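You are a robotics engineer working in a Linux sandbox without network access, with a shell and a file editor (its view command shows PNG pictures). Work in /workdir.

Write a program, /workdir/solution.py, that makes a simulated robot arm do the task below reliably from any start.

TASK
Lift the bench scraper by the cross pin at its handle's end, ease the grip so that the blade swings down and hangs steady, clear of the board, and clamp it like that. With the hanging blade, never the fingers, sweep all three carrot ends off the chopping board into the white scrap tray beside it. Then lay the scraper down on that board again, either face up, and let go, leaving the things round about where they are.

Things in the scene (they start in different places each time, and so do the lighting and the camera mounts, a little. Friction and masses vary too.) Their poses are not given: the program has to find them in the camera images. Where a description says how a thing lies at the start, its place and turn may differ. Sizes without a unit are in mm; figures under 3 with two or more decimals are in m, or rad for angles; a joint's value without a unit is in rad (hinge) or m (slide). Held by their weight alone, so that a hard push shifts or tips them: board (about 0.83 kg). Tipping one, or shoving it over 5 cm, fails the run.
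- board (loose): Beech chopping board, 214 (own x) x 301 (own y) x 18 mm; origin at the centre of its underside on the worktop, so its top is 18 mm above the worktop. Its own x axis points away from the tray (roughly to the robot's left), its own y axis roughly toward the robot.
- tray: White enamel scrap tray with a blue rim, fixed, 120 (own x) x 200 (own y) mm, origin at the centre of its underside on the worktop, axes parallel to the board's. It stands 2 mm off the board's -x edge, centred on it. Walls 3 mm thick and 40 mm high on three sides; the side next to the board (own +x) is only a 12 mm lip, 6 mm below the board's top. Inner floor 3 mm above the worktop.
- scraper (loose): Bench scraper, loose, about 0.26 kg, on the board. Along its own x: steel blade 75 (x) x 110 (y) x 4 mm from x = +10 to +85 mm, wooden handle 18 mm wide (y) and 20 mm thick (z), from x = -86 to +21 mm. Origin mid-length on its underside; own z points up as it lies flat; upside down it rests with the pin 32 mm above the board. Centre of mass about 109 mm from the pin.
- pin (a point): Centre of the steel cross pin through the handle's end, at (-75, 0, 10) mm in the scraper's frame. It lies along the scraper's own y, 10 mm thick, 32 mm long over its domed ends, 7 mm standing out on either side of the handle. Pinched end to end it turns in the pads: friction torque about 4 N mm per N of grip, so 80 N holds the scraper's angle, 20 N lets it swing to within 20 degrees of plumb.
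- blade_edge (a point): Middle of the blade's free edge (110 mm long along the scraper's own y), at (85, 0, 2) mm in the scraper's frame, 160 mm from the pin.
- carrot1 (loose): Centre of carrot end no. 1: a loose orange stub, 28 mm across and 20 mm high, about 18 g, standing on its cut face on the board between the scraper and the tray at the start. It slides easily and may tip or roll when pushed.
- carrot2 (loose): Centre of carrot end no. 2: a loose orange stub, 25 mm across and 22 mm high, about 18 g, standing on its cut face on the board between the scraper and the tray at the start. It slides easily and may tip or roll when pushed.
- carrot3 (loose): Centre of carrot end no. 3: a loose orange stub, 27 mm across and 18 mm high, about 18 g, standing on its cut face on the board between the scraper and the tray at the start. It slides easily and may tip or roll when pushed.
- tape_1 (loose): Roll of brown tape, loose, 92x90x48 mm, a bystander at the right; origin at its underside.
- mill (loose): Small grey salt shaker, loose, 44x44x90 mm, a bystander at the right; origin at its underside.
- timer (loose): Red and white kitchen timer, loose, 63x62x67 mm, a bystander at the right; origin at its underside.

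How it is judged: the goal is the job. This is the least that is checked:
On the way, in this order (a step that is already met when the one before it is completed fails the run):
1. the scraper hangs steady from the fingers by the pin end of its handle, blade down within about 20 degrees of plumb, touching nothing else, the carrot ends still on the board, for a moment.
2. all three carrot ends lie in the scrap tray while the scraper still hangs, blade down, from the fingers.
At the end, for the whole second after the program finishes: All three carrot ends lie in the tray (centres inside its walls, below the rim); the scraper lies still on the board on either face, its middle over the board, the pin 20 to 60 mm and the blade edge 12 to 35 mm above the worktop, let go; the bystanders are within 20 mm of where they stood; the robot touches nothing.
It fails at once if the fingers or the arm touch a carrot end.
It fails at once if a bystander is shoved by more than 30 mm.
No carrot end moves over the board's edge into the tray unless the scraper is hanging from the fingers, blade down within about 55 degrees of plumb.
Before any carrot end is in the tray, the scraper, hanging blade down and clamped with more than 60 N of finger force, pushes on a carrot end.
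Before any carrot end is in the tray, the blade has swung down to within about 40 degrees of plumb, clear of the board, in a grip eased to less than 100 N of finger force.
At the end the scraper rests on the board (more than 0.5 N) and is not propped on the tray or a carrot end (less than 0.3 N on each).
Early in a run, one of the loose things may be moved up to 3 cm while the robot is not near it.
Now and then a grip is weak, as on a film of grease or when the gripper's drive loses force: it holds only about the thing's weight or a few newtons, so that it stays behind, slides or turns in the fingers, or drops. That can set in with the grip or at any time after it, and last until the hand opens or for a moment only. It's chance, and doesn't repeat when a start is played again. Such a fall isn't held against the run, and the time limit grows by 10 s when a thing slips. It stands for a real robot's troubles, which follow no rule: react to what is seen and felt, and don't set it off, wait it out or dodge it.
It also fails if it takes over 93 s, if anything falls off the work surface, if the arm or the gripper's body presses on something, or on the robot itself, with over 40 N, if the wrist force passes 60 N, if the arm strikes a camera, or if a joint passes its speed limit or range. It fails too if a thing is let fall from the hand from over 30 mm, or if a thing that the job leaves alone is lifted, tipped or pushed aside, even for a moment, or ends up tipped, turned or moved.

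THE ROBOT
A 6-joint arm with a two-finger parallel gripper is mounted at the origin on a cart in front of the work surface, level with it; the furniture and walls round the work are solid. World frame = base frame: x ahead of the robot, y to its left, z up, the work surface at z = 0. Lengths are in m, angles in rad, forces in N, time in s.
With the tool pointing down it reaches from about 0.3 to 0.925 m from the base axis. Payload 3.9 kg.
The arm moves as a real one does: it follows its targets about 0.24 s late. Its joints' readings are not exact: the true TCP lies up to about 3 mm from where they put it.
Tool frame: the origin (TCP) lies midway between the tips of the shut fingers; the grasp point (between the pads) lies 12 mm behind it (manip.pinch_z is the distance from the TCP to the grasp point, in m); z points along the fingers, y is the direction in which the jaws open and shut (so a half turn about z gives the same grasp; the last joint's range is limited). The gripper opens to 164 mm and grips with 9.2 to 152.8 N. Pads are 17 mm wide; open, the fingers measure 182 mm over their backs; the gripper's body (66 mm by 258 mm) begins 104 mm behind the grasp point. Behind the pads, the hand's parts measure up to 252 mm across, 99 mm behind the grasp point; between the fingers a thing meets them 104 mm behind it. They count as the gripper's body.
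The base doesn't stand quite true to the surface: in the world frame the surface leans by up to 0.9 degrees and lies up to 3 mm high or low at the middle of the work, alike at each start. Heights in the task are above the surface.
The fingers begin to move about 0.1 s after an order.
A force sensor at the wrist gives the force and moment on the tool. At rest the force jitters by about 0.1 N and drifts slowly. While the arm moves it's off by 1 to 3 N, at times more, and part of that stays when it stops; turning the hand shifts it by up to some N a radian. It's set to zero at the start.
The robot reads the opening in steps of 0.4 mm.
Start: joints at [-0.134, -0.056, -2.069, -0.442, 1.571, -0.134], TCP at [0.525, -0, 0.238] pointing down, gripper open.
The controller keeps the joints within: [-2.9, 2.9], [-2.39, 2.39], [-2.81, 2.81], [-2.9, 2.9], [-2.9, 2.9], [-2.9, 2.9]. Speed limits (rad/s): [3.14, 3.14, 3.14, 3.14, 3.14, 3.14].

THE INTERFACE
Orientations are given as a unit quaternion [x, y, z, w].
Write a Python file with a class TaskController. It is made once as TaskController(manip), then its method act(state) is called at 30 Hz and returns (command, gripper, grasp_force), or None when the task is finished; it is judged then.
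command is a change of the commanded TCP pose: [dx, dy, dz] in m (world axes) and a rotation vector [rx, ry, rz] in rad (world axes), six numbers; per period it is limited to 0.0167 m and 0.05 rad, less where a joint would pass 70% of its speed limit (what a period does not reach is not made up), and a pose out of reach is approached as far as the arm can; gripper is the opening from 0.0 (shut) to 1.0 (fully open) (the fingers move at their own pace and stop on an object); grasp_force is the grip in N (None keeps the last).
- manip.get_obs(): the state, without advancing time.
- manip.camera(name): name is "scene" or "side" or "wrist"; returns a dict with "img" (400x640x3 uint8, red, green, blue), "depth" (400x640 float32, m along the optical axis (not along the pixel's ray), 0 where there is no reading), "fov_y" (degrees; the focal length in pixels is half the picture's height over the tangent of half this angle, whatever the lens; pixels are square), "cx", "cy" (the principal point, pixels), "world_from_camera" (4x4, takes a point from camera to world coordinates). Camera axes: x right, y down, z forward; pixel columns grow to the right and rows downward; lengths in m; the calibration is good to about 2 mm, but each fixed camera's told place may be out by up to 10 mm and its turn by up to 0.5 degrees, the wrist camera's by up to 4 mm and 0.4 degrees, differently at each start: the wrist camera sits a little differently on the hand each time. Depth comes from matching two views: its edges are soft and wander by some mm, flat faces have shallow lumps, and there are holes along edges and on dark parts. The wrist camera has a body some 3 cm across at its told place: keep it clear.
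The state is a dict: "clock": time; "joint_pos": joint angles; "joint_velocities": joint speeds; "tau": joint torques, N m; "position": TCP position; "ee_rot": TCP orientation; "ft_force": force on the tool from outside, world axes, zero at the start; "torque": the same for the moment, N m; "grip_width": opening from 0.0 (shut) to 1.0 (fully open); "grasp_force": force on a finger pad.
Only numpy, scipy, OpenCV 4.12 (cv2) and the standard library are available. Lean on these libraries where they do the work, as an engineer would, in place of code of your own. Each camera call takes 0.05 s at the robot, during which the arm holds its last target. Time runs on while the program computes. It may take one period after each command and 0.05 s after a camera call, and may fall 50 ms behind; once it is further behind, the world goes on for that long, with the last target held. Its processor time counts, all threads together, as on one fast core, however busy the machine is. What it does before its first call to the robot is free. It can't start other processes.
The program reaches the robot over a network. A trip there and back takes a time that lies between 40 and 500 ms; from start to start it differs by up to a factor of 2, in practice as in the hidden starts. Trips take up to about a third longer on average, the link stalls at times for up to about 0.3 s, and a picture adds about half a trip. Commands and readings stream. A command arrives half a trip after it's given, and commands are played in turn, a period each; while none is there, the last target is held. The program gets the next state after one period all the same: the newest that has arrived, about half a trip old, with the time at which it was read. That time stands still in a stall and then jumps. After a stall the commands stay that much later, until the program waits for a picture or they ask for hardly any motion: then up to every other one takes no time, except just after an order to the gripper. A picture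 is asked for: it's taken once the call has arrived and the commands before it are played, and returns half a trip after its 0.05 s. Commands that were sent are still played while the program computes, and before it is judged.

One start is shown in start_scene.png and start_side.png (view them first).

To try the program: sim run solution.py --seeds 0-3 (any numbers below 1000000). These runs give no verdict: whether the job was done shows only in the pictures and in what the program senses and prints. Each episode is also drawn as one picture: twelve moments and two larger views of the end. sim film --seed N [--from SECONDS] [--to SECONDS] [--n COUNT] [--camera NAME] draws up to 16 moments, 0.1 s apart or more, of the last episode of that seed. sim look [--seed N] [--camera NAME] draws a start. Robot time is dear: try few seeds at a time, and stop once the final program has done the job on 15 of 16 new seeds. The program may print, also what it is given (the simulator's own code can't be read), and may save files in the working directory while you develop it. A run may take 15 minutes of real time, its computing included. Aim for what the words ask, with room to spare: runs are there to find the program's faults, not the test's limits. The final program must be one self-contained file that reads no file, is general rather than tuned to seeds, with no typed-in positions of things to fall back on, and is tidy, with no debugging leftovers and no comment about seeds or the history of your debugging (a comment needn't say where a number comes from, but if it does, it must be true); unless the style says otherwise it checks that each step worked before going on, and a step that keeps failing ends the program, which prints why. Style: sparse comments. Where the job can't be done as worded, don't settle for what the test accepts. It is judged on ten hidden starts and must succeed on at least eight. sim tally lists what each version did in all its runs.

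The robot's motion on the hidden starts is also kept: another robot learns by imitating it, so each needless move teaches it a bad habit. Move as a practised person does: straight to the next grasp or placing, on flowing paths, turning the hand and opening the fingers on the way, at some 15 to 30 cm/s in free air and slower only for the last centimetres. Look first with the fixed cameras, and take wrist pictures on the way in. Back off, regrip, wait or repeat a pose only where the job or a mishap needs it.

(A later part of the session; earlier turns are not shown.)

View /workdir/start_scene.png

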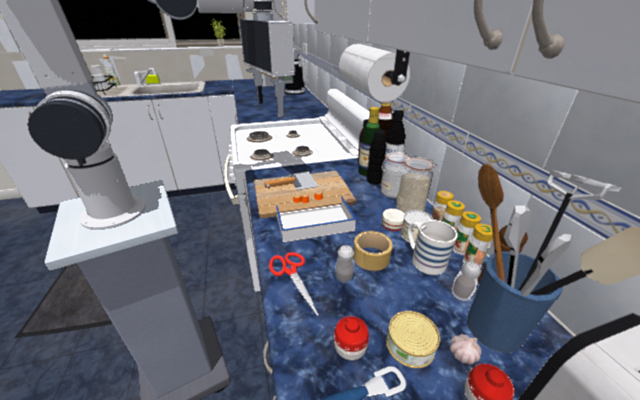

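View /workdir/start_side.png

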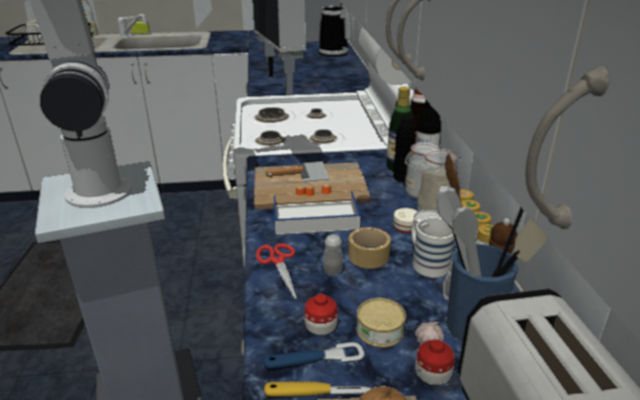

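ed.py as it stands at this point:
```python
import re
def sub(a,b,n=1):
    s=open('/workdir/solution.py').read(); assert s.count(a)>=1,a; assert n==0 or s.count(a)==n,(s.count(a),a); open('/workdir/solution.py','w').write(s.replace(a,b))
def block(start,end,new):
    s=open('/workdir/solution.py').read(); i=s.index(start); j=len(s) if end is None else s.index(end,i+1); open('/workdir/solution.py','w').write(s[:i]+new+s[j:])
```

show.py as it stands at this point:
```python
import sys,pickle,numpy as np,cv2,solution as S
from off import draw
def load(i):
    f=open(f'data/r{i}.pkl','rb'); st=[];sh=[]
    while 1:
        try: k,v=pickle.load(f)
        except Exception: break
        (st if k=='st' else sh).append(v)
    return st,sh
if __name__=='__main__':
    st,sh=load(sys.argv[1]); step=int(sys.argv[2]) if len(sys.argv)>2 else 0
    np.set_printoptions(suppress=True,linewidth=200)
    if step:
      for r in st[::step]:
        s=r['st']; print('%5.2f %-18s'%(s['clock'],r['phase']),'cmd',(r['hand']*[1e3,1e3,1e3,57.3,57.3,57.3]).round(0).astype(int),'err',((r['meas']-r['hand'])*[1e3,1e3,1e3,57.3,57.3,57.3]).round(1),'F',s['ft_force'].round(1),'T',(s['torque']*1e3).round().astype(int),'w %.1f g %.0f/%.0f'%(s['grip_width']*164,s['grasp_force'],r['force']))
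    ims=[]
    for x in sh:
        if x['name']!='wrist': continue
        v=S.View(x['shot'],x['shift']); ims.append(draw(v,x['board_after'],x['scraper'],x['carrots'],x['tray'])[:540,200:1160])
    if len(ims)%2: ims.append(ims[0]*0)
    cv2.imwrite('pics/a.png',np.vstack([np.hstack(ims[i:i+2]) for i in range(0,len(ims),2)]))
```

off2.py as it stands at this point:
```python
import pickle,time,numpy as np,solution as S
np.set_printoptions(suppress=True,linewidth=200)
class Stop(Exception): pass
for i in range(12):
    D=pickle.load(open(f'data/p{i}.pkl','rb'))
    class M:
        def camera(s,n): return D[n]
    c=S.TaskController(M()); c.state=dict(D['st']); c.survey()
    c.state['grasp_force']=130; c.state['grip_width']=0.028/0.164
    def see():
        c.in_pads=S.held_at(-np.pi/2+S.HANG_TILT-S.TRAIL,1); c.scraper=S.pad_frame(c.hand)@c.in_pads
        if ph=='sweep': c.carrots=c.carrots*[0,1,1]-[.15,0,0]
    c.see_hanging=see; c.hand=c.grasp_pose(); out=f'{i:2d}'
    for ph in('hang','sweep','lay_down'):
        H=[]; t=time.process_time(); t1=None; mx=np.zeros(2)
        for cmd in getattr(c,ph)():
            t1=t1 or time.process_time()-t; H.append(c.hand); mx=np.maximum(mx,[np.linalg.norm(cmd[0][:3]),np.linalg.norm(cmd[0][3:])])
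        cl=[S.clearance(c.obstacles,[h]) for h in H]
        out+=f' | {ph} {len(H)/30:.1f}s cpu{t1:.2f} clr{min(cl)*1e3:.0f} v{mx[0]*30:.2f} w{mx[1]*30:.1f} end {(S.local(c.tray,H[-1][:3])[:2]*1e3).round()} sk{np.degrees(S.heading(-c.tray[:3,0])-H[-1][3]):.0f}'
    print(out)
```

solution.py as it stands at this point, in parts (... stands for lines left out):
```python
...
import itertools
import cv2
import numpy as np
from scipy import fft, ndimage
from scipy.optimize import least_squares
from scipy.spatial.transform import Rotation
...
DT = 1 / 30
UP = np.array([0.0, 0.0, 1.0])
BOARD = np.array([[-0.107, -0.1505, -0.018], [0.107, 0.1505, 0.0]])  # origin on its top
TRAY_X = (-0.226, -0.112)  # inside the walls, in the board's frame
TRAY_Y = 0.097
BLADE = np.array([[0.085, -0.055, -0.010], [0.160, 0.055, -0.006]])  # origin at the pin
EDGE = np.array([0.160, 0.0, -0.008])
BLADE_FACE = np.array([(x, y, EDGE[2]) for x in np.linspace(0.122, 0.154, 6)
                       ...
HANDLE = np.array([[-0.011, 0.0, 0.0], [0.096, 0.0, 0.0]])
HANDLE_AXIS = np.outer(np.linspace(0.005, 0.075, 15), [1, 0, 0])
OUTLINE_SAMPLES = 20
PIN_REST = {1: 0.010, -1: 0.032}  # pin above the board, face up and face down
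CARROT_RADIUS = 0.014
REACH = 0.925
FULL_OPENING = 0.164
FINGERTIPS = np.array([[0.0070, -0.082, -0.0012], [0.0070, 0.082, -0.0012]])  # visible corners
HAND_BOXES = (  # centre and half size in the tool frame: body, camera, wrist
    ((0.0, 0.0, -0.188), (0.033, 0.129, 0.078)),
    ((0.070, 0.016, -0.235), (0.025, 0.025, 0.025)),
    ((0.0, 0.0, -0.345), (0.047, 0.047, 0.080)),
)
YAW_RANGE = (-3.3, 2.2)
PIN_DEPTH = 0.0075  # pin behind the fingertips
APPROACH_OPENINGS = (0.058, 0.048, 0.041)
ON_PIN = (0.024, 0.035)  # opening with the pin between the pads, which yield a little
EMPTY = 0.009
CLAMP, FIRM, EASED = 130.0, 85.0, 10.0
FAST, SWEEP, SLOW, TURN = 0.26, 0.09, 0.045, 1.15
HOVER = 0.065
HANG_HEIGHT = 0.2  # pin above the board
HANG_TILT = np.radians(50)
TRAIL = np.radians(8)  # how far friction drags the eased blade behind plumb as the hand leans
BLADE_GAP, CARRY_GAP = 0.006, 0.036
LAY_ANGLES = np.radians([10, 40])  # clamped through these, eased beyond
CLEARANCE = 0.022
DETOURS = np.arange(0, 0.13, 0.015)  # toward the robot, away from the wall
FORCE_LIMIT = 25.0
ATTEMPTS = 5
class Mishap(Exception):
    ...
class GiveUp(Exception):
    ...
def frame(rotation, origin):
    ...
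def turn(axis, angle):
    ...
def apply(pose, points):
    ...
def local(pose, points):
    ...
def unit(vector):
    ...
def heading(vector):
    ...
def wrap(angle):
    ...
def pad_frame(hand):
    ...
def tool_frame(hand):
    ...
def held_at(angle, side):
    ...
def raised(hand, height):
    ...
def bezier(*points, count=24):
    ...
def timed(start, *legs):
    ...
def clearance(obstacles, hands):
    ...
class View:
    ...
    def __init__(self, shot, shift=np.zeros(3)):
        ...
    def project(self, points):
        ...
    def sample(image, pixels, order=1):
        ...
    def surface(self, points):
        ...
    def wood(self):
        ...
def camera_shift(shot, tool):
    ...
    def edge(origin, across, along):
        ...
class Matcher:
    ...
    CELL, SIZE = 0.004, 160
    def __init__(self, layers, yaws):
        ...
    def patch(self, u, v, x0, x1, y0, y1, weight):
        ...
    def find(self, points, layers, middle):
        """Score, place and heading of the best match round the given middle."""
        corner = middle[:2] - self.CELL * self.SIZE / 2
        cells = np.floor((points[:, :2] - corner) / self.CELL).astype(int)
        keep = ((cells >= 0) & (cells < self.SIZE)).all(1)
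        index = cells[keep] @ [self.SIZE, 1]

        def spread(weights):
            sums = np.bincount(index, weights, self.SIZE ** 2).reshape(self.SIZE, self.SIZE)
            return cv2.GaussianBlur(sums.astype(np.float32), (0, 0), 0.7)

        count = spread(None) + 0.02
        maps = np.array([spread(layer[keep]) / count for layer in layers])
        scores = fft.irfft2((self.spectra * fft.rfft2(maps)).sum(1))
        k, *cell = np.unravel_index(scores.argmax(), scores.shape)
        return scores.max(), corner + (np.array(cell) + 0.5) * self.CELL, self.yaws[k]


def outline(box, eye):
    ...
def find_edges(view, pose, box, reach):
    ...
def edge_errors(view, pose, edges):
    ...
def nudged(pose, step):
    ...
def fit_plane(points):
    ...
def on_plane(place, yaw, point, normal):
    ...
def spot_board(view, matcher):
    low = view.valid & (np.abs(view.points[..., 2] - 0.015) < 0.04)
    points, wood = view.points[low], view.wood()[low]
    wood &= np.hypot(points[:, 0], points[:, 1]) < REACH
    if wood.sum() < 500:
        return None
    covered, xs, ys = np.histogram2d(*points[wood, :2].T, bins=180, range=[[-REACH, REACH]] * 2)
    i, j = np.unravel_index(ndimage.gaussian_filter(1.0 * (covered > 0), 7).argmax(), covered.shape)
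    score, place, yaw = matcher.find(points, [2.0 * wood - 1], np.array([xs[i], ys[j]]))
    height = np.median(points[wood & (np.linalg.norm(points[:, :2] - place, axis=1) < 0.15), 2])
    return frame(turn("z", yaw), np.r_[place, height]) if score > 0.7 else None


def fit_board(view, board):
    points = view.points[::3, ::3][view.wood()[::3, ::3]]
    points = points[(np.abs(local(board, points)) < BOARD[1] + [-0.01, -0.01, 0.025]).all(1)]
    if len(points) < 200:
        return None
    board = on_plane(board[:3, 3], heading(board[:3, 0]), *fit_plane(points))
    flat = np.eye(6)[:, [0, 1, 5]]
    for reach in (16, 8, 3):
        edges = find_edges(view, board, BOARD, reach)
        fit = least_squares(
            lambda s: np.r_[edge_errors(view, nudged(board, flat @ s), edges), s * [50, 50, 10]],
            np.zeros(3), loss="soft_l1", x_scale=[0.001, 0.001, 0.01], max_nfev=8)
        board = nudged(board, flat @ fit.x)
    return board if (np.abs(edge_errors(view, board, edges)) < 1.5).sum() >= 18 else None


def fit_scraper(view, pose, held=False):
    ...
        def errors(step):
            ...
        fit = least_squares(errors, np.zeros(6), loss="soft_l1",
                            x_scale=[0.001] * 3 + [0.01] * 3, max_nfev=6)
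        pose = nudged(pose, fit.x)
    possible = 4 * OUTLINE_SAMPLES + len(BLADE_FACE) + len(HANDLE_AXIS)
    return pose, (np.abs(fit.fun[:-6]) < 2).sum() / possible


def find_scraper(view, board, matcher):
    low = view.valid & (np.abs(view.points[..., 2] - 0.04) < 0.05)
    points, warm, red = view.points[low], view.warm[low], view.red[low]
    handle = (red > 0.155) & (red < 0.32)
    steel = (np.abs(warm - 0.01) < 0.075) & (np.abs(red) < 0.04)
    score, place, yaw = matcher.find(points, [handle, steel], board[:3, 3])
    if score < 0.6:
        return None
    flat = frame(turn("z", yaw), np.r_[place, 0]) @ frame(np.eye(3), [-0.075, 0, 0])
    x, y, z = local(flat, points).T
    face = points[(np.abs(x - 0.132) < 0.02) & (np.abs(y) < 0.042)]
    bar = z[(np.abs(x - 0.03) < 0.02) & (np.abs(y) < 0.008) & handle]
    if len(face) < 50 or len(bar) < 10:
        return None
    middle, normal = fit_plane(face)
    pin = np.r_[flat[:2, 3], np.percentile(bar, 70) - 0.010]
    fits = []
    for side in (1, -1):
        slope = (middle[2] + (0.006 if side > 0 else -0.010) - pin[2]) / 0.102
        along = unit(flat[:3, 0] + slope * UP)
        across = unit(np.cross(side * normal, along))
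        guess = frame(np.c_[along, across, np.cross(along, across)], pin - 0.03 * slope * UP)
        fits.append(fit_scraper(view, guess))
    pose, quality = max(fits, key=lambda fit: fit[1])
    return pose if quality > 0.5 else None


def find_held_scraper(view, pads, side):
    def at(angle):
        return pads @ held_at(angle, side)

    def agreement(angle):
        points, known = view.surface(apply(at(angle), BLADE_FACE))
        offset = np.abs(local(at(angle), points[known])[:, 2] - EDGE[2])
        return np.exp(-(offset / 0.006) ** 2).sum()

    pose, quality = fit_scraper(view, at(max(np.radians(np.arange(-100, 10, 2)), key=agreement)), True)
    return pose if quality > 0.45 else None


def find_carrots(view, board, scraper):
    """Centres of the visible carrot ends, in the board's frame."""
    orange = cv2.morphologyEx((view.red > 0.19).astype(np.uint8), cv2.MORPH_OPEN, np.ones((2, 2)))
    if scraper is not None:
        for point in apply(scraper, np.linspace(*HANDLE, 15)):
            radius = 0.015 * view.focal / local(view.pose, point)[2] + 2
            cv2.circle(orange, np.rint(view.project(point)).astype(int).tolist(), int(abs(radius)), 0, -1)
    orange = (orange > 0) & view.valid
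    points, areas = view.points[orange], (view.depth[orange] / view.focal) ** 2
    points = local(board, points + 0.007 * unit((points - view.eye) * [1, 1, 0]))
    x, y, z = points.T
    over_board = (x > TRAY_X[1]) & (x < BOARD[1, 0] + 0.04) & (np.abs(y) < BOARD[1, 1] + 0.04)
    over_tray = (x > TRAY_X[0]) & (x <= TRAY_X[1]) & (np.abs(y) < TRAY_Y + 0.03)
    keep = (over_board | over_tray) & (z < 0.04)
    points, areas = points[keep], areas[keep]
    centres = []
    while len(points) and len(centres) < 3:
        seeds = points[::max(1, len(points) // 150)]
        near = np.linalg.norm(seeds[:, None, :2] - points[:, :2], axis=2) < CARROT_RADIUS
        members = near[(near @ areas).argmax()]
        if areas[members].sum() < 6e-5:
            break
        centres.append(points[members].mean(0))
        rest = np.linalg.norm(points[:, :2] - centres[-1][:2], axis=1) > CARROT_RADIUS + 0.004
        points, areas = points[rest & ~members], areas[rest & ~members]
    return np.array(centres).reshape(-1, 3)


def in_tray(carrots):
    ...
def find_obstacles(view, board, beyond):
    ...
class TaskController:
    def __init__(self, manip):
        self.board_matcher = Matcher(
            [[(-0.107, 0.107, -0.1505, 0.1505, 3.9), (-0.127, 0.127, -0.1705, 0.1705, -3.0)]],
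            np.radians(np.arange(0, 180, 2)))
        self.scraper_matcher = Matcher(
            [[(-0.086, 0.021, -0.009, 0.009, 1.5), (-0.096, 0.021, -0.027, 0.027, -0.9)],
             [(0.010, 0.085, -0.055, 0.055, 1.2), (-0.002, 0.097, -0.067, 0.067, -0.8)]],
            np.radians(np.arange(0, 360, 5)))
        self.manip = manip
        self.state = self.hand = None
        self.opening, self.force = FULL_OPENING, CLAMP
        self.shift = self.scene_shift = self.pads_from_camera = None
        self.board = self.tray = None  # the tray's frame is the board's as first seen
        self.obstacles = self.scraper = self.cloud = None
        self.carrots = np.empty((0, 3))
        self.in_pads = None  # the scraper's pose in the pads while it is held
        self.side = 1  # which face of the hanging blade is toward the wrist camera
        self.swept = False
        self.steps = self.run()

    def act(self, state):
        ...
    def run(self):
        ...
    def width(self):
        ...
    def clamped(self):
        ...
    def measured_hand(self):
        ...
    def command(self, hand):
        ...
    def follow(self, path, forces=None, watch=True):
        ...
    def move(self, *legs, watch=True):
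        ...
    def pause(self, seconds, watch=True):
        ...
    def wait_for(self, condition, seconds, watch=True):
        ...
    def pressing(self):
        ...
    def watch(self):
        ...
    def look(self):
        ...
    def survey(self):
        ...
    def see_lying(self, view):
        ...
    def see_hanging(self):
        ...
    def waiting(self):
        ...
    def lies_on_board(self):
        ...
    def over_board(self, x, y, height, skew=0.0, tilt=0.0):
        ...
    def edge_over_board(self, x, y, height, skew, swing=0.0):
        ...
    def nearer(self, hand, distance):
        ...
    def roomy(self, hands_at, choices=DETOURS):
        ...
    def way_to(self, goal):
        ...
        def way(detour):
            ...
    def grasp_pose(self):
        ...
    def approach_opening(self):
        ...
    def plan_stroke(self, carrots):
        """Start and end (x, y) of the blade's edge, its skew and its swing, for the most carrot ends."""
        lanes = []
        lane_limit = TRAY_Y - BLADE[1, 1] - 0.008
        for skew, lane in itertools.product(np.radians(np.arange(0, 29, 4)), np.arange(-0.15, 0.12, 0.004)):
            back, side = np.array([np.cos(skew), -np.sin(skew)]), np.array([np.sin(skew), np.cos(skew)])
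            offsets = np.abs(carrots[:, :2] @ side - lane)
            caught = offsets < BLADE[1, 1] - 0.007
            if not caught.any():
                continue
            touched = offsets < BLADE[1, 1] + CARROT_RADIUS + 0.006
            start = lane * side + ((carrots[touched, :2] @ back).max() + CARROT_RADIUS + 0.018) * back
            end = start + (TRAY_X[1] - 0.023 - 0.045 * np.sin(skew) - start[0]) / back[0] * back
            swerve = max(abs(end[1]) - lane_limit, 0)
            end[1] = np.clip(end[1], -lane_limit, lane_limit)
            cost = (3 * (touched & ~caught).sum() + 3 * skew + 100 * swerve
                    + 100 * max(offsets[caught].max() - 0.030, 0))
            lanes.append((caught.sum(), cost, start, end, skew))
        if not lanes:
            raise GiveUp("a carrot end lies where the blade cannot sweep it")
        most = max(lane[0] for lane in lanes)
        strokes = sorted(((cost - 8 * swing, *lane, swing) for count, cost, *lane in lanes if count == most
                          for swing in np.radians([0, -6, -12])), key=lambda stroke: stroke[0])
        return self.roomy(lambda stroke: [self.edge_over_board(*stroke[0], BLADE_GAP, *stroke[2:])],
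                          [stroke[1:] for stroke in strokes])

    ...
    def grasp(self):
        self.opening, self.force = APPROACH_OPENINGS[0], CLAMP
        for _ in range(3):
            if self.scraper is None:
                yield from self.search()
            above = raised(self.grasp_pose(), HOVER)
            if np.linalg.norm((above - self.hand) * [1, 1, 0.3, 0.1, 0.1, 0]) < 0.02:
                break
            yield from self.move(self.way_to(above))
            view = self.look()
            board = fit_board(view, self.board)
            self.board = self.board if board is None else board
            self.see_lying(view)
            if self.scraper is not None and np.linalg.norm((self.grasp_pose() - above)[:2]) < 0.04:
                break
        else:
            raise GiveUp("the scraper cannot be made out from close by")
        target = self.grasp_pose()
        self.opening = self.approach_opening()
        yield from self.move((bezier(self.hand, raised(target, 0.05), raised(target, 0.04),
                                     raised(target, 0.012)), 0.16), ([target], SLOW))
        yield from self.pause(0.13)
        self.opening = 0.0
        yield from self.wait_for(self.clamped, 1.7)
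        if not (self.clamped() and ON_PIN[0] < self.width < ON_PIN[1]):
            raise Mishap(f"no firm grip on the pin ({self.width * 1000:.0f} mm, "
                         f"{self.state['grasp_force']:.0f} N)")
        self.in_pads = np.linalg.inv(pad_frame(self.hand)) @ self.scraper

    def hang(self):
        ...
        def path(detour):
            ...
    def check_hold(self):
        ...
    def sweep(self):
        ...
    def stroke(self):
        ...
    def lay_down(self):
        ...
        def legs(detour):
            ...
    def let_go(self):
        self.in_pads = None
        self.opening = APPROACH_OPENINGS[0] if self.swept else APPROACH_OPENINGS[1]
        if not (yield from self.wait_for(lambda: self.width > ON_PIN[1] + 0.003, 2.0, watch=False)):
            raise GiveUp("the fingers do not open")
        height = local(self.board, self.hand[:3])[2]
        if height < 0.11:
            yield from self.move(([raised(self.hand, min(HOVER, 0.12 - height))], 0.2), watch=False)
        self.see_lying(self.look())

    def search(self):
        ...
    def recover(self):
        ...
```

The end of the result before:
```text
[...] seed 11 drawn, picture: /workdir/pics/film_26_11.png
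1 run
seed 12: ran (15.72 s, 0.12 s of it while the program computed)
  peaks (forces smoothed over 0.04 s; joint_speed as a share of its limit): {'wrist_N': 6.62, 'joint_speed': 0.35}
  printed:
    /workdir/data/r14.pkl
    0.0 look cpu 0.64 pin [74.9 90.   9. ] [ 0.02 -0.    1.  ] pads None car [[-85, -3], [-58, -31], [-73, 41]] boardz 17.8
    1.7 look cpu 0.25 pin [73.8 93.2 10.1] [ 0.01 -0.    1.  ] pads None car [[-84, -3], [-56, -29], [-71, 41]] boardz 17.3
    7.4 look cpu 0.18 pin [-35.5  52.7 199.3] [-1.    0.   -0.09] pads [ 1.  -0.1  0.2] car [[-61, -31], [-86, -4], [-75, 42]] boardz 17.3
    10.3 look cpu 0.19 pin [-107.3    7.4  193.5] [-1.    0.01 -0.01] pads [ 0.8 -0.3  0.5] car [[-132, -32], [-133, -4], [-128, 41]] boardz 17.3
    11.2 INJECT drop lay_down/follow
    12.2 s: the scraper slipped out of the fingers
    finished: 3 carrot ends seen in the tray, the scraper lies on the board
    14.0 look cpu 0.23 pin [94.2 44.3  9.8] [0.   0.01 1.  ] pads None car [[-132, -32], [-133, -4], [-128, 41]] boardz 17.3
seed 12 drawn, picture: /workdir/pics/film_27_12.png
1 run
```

```bash
cd /workdir; python3 show.py 11;  cp pics/a.png pics/b.png; python3 show.py 10; python3 - <<'E'
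import cv2
a=cv2.imread('/workdir/pics/a.png'); cv2.imwrite('/workdir/pics/a.png',a[540:1620])
a=cv2.imread('/workdir/pics/b.png'); cv2.imwrite('/workdir/pics/b.png',a[540:])
E
```

View /workdir/pics/a.png

View /workdir/pics/b.png

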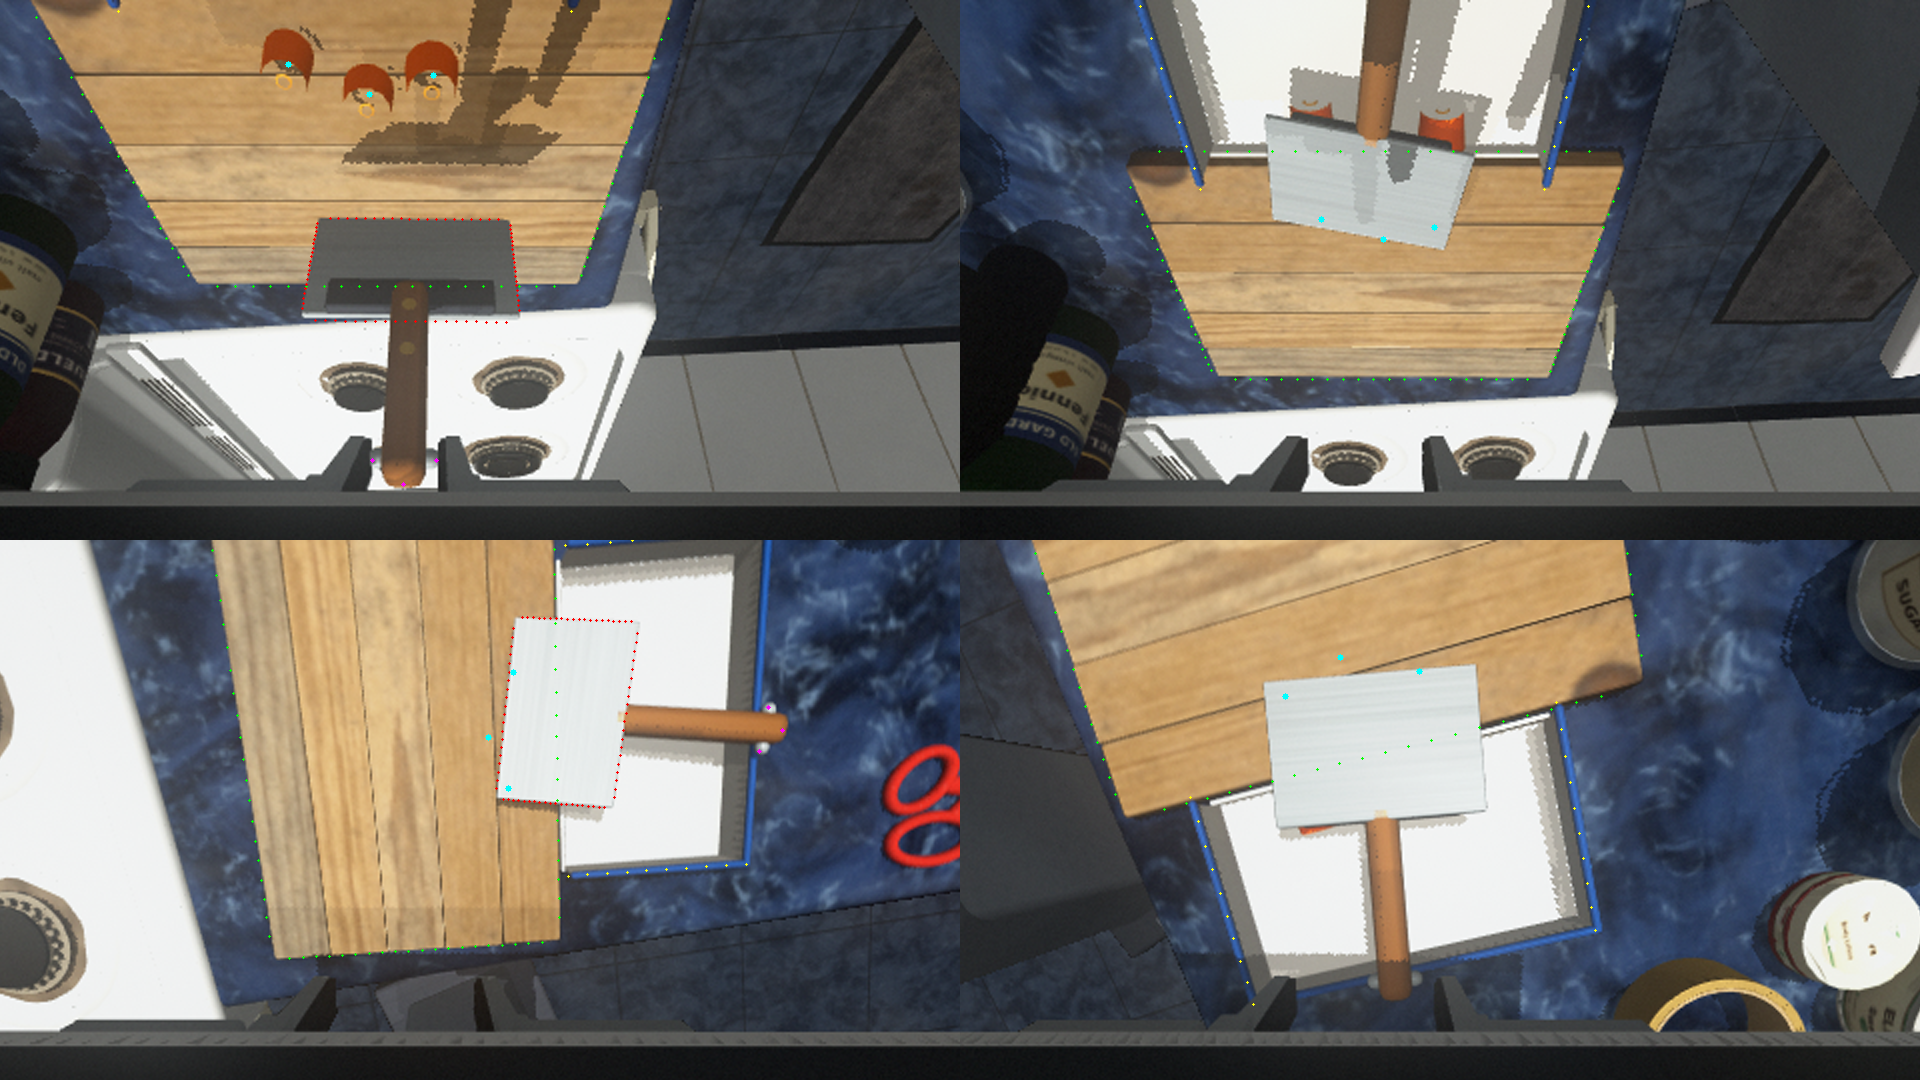

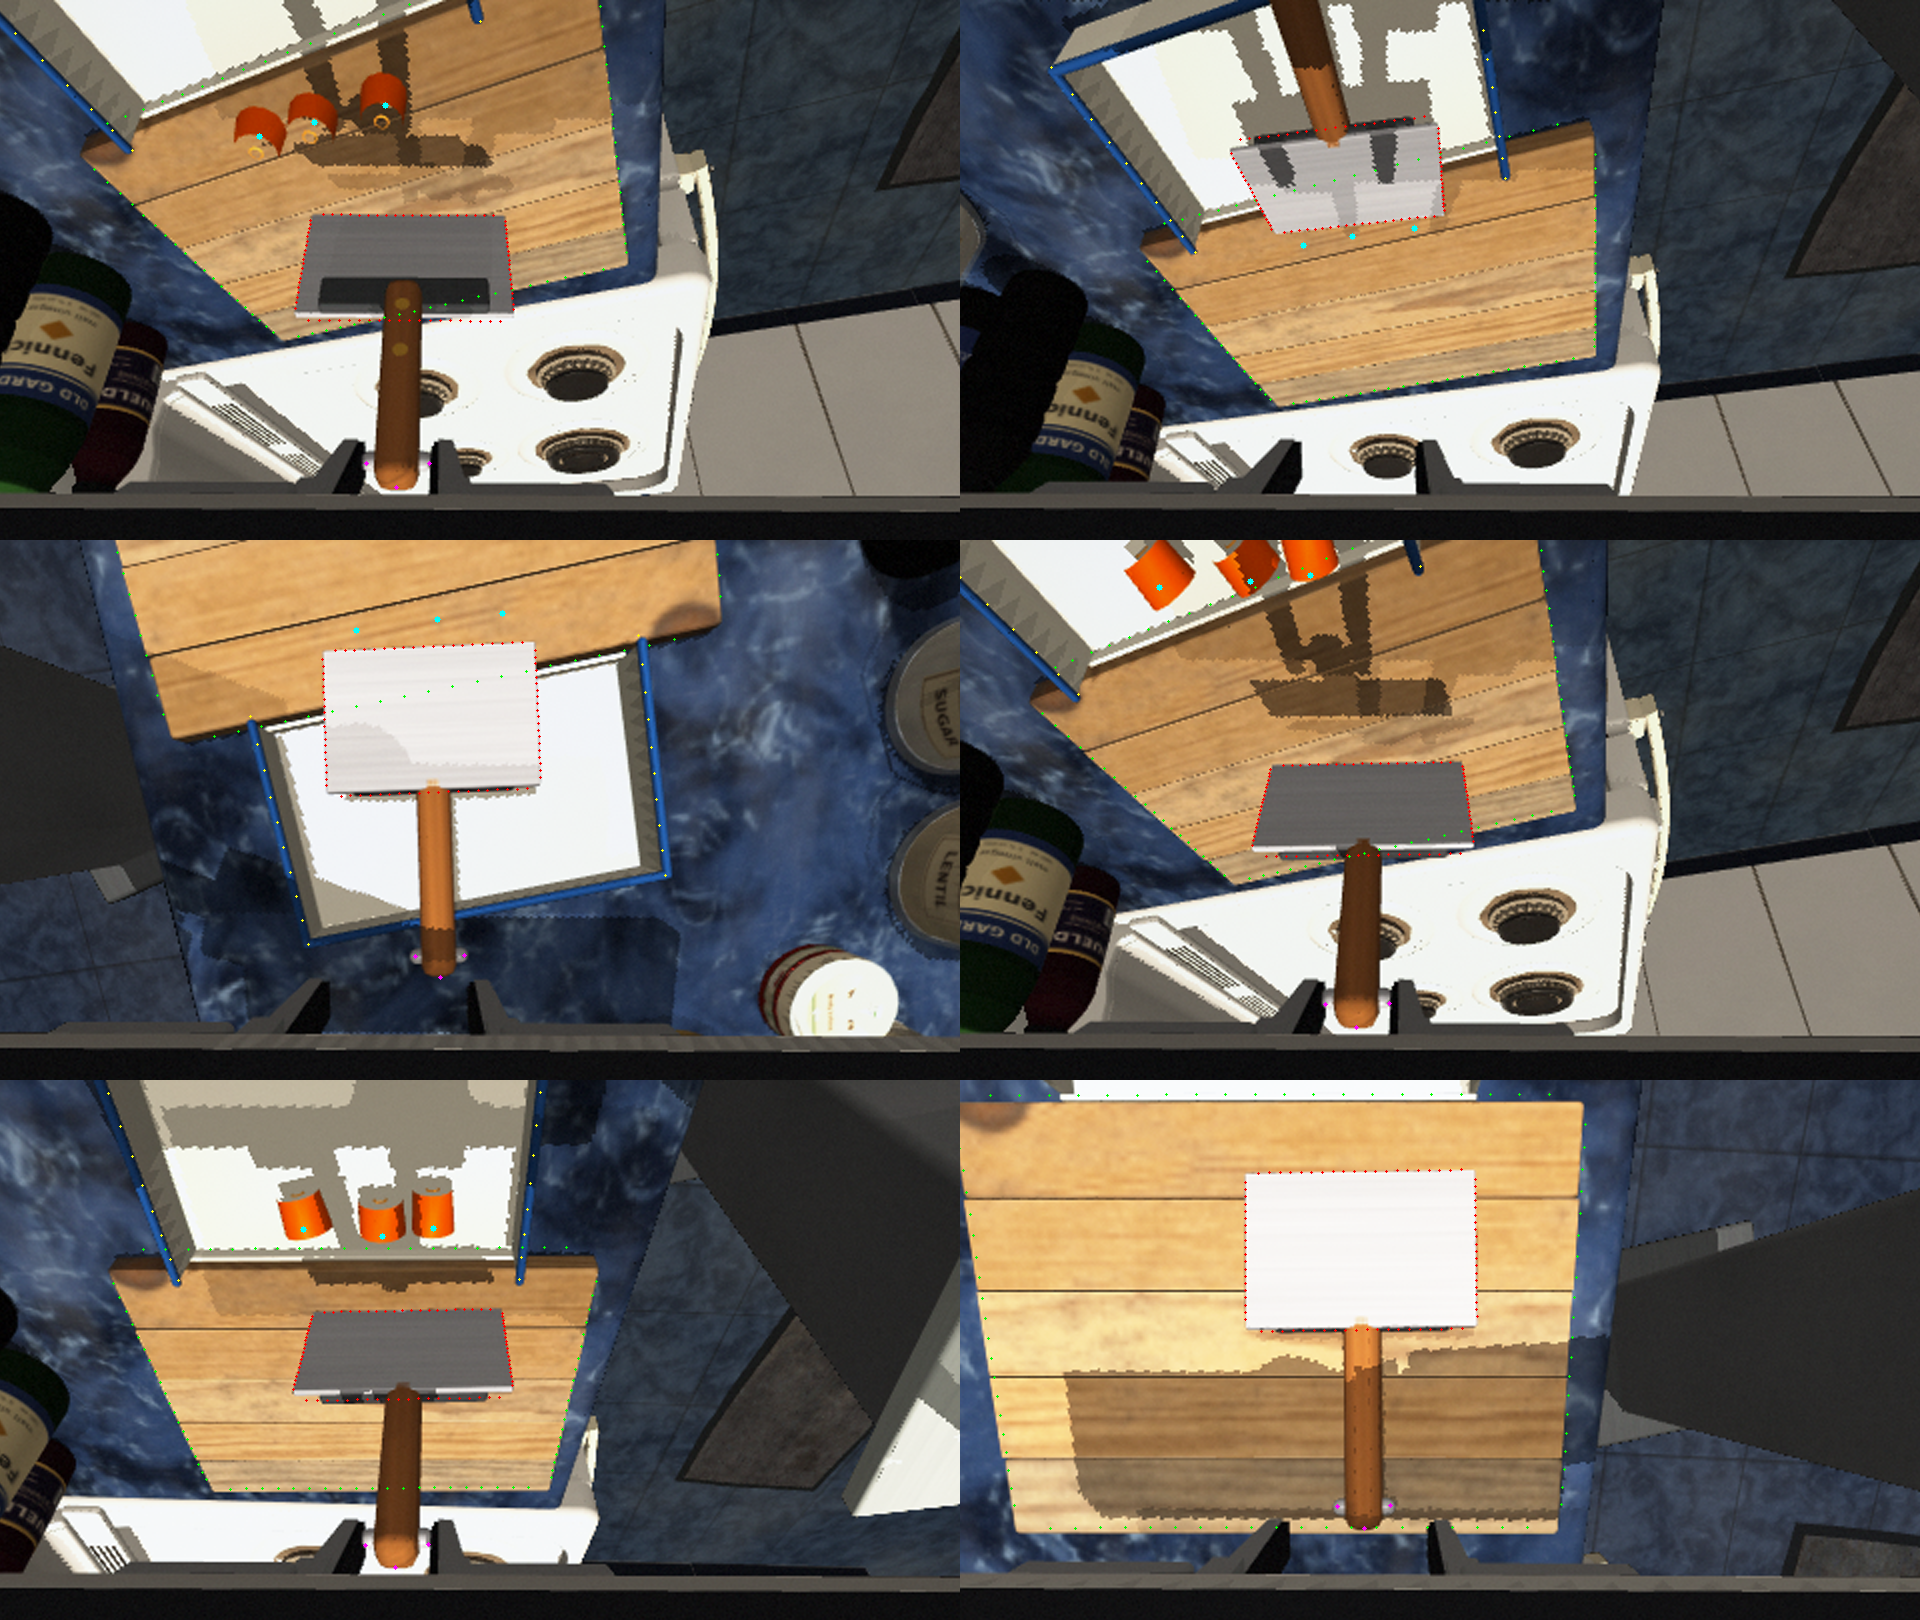

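```bash
cd /workdir; cat > e6.py <<'E'
from ed import *
sub('''"""Score, place and heading of the best match round the given middle."""''','''"""Score, place and heading of the two best matches round middle that differ in heading."""''')
sub("""        k, *cell = np.unravel_index(scores.argmax(), scores.shape)
        return scores.max(), corner + (np.array(cell) + 0.5) * self.CELL, self.yaws[k]
""","""        matches = []
        for _ in range(2):
            k, *cell = np.unravel_index(scores.argmax(), scores.shape)
            matches.append((scores.max(), corner + (np.array(cell) + 0.5) * self.CELL, self.yaws[k]))
            scores[np.abs(wrap(self.yaws - self.yaws[k])) < 0.8] = -np.inf
        return matches
""")
sub("np.array([xs[i], ys[j]]))","np.array([xs[i], ys[j]]))[0]")
block("def fit_board(","    flat = np.eye(6)",'''def level_board(view, board):
    """The board's frame moved into the plane of the wood seen there."""
    points = view.points[::3, ::3][view.wood()[::3, ::3]]
    points = points[(np.abs(local(board, points)) < BOARD[1] + [-0.01, -0.01, 0.025]).all(1)]
    if len(points) < 500:
        return board
    return on_plane(board[:3, 3], heading(board[:3, 0]), *fit_plane(points))


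def fit_board(view, board):
    board = level_board(view, board)
''')
sub("""            board = fit_board(view, self.board)
            self.board = self.board if board is None else board
""","""            self.board = level_board(view, self.board)
""")
block("def find_scraper(","def find_held_scraper(",'''def guess_scraper(points, handle, place, yaw):
    """Face-up and face-down poses for a top-down match, from the heights of blade and handle."""
    flat = frame(turn("z", yaw), np.r_[place, 0]) @ frame(np.eye(3), [-0.075, 0, 0])
    x, y, z = local(flat, points).T
    face = points[(np.abs(x - 0.135) < 0.018) & (np.abs(y) < 0.042)]
    bar = z[(np.abs(x - 0.03) < 0.02) & (np.abs(y) < 0.008) & handle]
    if len(face) < 50 or len(bar) < 10:
        return
    middle, normal = fit_plane(face)
    axis = np.percentile(bar, 70) - 0.010
    for side, axis_over_face in ((1, 0.006), (-1, -0.010)):
        slope = (middle[2] + axis_over_face - axis) / 0.105
        along = unit(flat[:3, 0] + slope * UP)
        across = unit(np.cross(side * normal, along))
        yield frame(np.c_[along, across, np.cross(along, across)], np.r_[flat[:2, 3], axis - 0.03 * slope])


def find_scraper(view, board, matcher):
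    low = view.valid & (np.abs(view.points[..., 2] - 0.04) < 0.05)
    points, warm, red = view.points[low], view.warm[low], view.red[low]
    handle = (red > 0.155) & (red < 0.32)
    grey = (np.abs(warm - 0.01) < 0.075) & (np.abs(red) < 0.04)
    steel = grey * np.where(points[:, 2] > board[2, 3] - 0.006, 1.0, 0.4)  # the tray's floor is lower
    for score, place, yaw in matcher.find(points, [handle, steel], board[:3, 3]):
        fits = [fit_scraper(view, guess) for guess in guess_scraper(points, handle, place, yaw)]
        pose, quality = max(fits, key=lambda fit: fit[1], default=(None, 0))
        if score > 0.4 and quality > 0.55:
            return pose
    return None


''')
sub("""    over_board = (x > TRAY_X[1]) & (x < BOARD[1, 0] + 0.04) & (np.abs(y) < BOARD[1, 1] + 0.04)
    over_tray = (x > TRAY_X[0]) & (x <= TRAY_X[1]) & (np.abs(y) < TRAY_Y + 0.03)
    keep = (over_board | over_tray) & (z < 0.04)
    points, areas = points[keep], areas[keep]
""","""    over_board = (x > TRAY_X[1]) & (x < BOARD[1, 0] + 0.01) & (np.abs(y) < BOARD[1, 1] + 0.01) & (z < 0.04)
    over_tray = (x > TRAY_X[0] + 0.005) & (x <= TRAY_X[1]) & (np.abs(y) < TRAY_Y) & (z < 0.025)
    points, areas = points[over_board | over_tray], areas[over_board | over_tray]
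""")
sub("[self.edge_over_board(*stroke[0], BLADE_GAP, *stroke[2:])],","[self.edge_over_board(*stroke[0], BLADE_GAP + 0.012, *stroke[2:])],")
sub("self.wait_for(self.clamped, 1.7)","self.wait_for(self.clamped, 2.0)")
sub("self.opening = self.approach_opening()","self.opening = self.release = self.approach_opening()")
sub("self.opening = APPROACH_OPENINGS[0] if self.swept else APPROACH_OPENINGS[1]","self.opening = self.release")
sub("self.opening, self.force = FULL_OPENING, CLAMP\n","self.opening, self.release, self.force = FULL_OPENING, APPROACH_OPENINGS[0], CLAMP\n")
E
python3 e6.py; python3 off2.py | cut -c1-190; cat > off4.py <<'E'
import glob,pickle,numpy as np,solution as S
from show import load
np.set_printoptions(suppress=True,linewidth=200)
c=S.TaskController(None); Q=[]; f0=S.fit_scraper
def f(*a):
    r=f0(*a); Q.append(round(r[1],2)); return r
S.fit_scraper=f
for i in range(1,15):
    st,sh=load(i); out=[]
    for x in sh:
        if x['name']!='wrist': continue
        v=S.View(x['shot'],x['shift']); Q.clear()
        if x['held']: p=S.find_held_scraper(v,S.pad_frame(x['hand']),x['side'])
        else: p=S.find_scraper(v,x['board_after'],c.scraper_matcher)
        d='None' if p is None else ('new' if x['scraper'] is None else '%.1f'%(1e3*np.linalg.norm(p[:3,3]-x['scraper'][:3,3])))
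        out.append(('H' if x['held'] else '')+f'{d}{[float(q) for q in Q]}c{len(S.find_carrots(v,x["tray"],p))}')
    print(i,*out)
for i in range(12):
    D=pickle.load(open(f'data/p{i}.pkl','rb'))
    class M:
        def camera(s,n): return D[n]
    c.manip=M(); c.hand=None; c.state=D['st']; c.carrots=np.empty((0,3)); c.survey()
    k=S.find_carrots(S.View(D['scene'],c.scene_shift),c.tray,c.scraper); o=lambda a:(a[np.argsort(a[:,1]),:2]*1e3).round().astype(int).tolist()
    print(o(c.carrots),o(k))
E
python3 off4.py
```

```text
 0 | hang 4.1s cpu0.07 clr23 v0.26 w1.1 end [-38.  29.] sk0 | sweep 2.5s cpu0.04 clr38 v0.15 w0.6 end [-103.    2.] sk0 | lay_down 2.5s cpu0.02 clr24 v0.18 w1.1 end [90. 17.] sk0
 1 | hang 4.1s cpu0.12 clr28 v0.26 w1.2 end [-32.  38.] sk20 | sweep 3.0s cpu0.07 clr24 v0.15 w0.4 end [-118.   34.] sk20 | lay_down 2.6s cpu0.03 clr36 v0.18 w1.1 end [90. 45.] sk0
 2 | hang 4.2s cpu0.12 clr28 v0.26 w1.2 end [-38.  29.] sk24 | sweep 3.0s cpu0.06 clr27 v0.15 w0.4 end [-121.   34.] sk24 | lay_down 2.6s cpu0.01 clr23 v0.18 w1.1 end [90. 30.] sk0
 3 | hang 3.8s cpu0.06 clr30 v0.26 w1.1 end [-36.  37.] sk0 | sweep 2.6s cpu0.03 clr35 v0.15 w0.5 end [-104.    2.] sk0 | lay_down 2.5s cpu0.02 clr29 v0.18 w1.1 end [90. 32.] sk0
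 4 | hang 3.8s cpu0.10 clr23 v0.26 w1.1 end [-35.  38.] sk0 | sweep 2.6s cpu0.03 clr27 v0.15 w0.5 end [-104.    2.] sk0 | lay_down 2.5s cpu0.02 clr28 v0.18 w1.1 end [90. 32.] sk0
 5 | hang 3.8s cpu0.10 clr31 v0.26 w1.1 end [-54.  41.] sk0 | sweep 2.4s cpu0.06 clr39 v0.15 w0.5 end [-104.    6.] sk0 | lay_down 2.5s cpu0.03 clr24 v0.18 w1.1 end [90. 21.] sk0
 6 | hang 4.0s cpu0.13 clr22 v0.26 w1.1 end [-40.  52.] sk8 | sweep 2.7s cpu0.06 clr24 v0.15 w0.4 end [-109.   15.] sk8 | lay_down 2.6s cpu0.04 clr32 v0.18 w1.1 end [90. 45.] sk0
 7 | hang 4.2s cpu0.20 clr22 v0.26 w1.2 end [-34.  67.] sk12 | sweep 3.0s cpu0.09 clr20 v0.15 w0.1 end [-129.   26.] sk12 | lay_down 2.7s cpu0.04 clr27 v0.18 w1.1 end [90. 71.] sk0
 8 | hang 4.1s cpu0.14 clr24 v0.26 w1.1 end [-33.  53.] sk12 | sweep 2.9s cpu0.05 clr25 v0.15 w0.3 end [-112.   18.] sk12 | lay_down 2.6s cpu0.03 clr27 v0.18 w1.1 end [90. 33.] sk0
 9 | hang 4.1s cpu0.15 clr29 v0.26 w1.2 end [-54.  50.] sk20 | sweep 2.8s cpu0.07 clr28 v0.15 w0.3 end [-119.   30.] sk20 | lay_down 2.6s cpu0.03 clr31 v0.18 w1.1 end [90. 45.] sk0
10 | hang 3.9s cpu0.07 clr23 v0.26 w1.1 end [-36.  27.] sk0 | sweep 2.5s cpu0.04 clr27 v0.15 w0.6 end [-104.    2.] sk0 | lay_down 2.5s cpu0.02 clr23 v0.18 w1.1 end [90. 16.] sk0
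11 | hang 3.9s cpu0.08 clr31 v0.26 w1.1 end [-35.  35.] sk4 | sweep 2.7s cpu0.04 clr30 v0.15 w0.5 end [-108.    8.] sk4 | lay_down 2.6s cpu0.03 clr29 v0.18 w1.1 end [90. 38.] sk0
1 0.0[0.98, 0.94]c3 0.0[0.97, 0.9]c3 H0.0[0.95]c3 H0.1[0.97]c3 0.0[0.9, 0.71]c2
2 0.0[0.97, 0.9]c3 0.2[0.97, 0.9]c3 H0.0[0.97]c3 H0.1[0.97]c3 0.0[0.97, 0.88]c0
3 0.0[0.98, 0.95]c3 0.0[0.96, 0.91]c3 H0.1[0.96]c3 H0.1[0.97]c3 0.0[0.97, 0.88]c0
4 0.0[0.92, 0.89]c3 0.0[0.95, 0.88]c3 H0.1[0.97]c3 H0.2[0.98]c3 0.1[0.97, 0.88]c0
5 0.0[0.98, 0.94]c3 0.0[0.97, 0.91]c3 HNone[0.08]c3 None[]c3 0.0[0.91, 0.99]c3 0.0[0.86, 0.98]c3 H0.1[0.88]c3 H0.3[0.9]c2
6 0.2[0.97, 0.91]c3 0.0[0.97, 0.91]c3 H0.1[0.89]c3 0.1[0.75, 0.84]c0
7 0.0[0.98, 0.94]c3 0.0[0.96, 0.9]c3 H0.1[0.95]c3 H0.0[0.95]c3 0.0[0.97, 0.86]c2 H0.1[0.95]c3 H0.1[0.97]c3 0.1[0.97, 0.85]c0
8 0.0[0.97, 0.9]c3 0.0[0.97, 0.92]c3 H0.1[0.97]c3 H0.2[0.95]c3 0.0[0.97, 0.9]c2
9 0.0[0.92, 0.89]c3 0.0[0.95, 0.89]c3 H0.1[0.97]c3 H0.1[0.95]c3 0.0[0.97, 0.86]c2
10 0.0[0.91, 0.87]c3 0.0[0.94, 0.89]c3 H0.1[0.89]c3 None[]c1 0.1[0.7, 0.75]c0 None[]c0 0.0[0.68, 0.75]c0 new[0.72, 0.79]c0 0.0[0.68, 0.75]c0 None[]c0
11 0.2[0.97, 0.91]c3 0.0[0.97, 0.92]c3 H0.1[0.91]c3 0.1[0.71, 0.77]c0 0.1[0.69, 0.7]c0 H0.1[0.88]c3 H0.4[0.9]c3 0.1[0.86, 0.99]c0
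12 0.0[0.97, 0.92]c3 0.0[0.96, 0.91]c3 0.0[0.98, 0.91]c3 0.1[0.97, 0.9]c3 H0.2[0.9]c3 H0.3[0.97]c3 0.0[0.97, 0.86]c0
13 0.0[0.97, 0.91]c3 0.0[0.95, 0.88]c3 0.0[0.89, 0.85]c3 0.0[0.97, 0.9]c3 H0.1[0.97]c3 H0.4[0.97]c3 0.1[0.97, 0.9]c0
14 0.0[0.94, 0.89]c3 0.0[0.94, 0.89]c3 H0.1[0.97]c3 H0.1[0.97]c3 0.0[0.97, 0.9]c0
[[-71, -33], [-62, -10], [-60, 37]] [[-70, -33], [-60, -10], [-61, 35]]
[[-62, -33], [-73, 4], [-60, 35]] [[-59, -36], [-75, 4], [-60, 35]]
[[-70, -43], [-77, 4], [-85, 35]] [[-71, -44], [-79, 6], [-82, 35]]
[[-79, -34], [-73, 2], [-57, 38]] [[-81, -31], [-76, 3], [-56, 39]]
[[-60, -35], [-74, 4], [-56, 41]] [[-59, -36], [-77, 5], [-59, 43]]
[[-86, -28], [-75, 8], [-75, 37]] [[-88, -27], [-74, 9], [-78, 39]]
[[-78, -30], [-60, 6], [-64, 36]] [[-78, -30], [-61, 6], [-60, 36]]
[[-62, -36], [-80, 0], [-56, 40]] [[-65, -35], [-83, 1], [-55, 40]]
[[-60, -32], [-73, 1], [-69, 31]] [[-62, -33], [-72, -1], [-65, 30]]
[[-85, -36], [-82, -3], [-82, 38]] [[-85, -33], [-82, -1], [-80, 40]]
[[-76, -34], [-57, 5], [-69, 37]] [[-77, -36], [-61, 2], [-73, 36]]
[[-57, -33], [-67, -2], [-67, 37]] [[-58, -34], [-66, -4], [-67, 36]]
```

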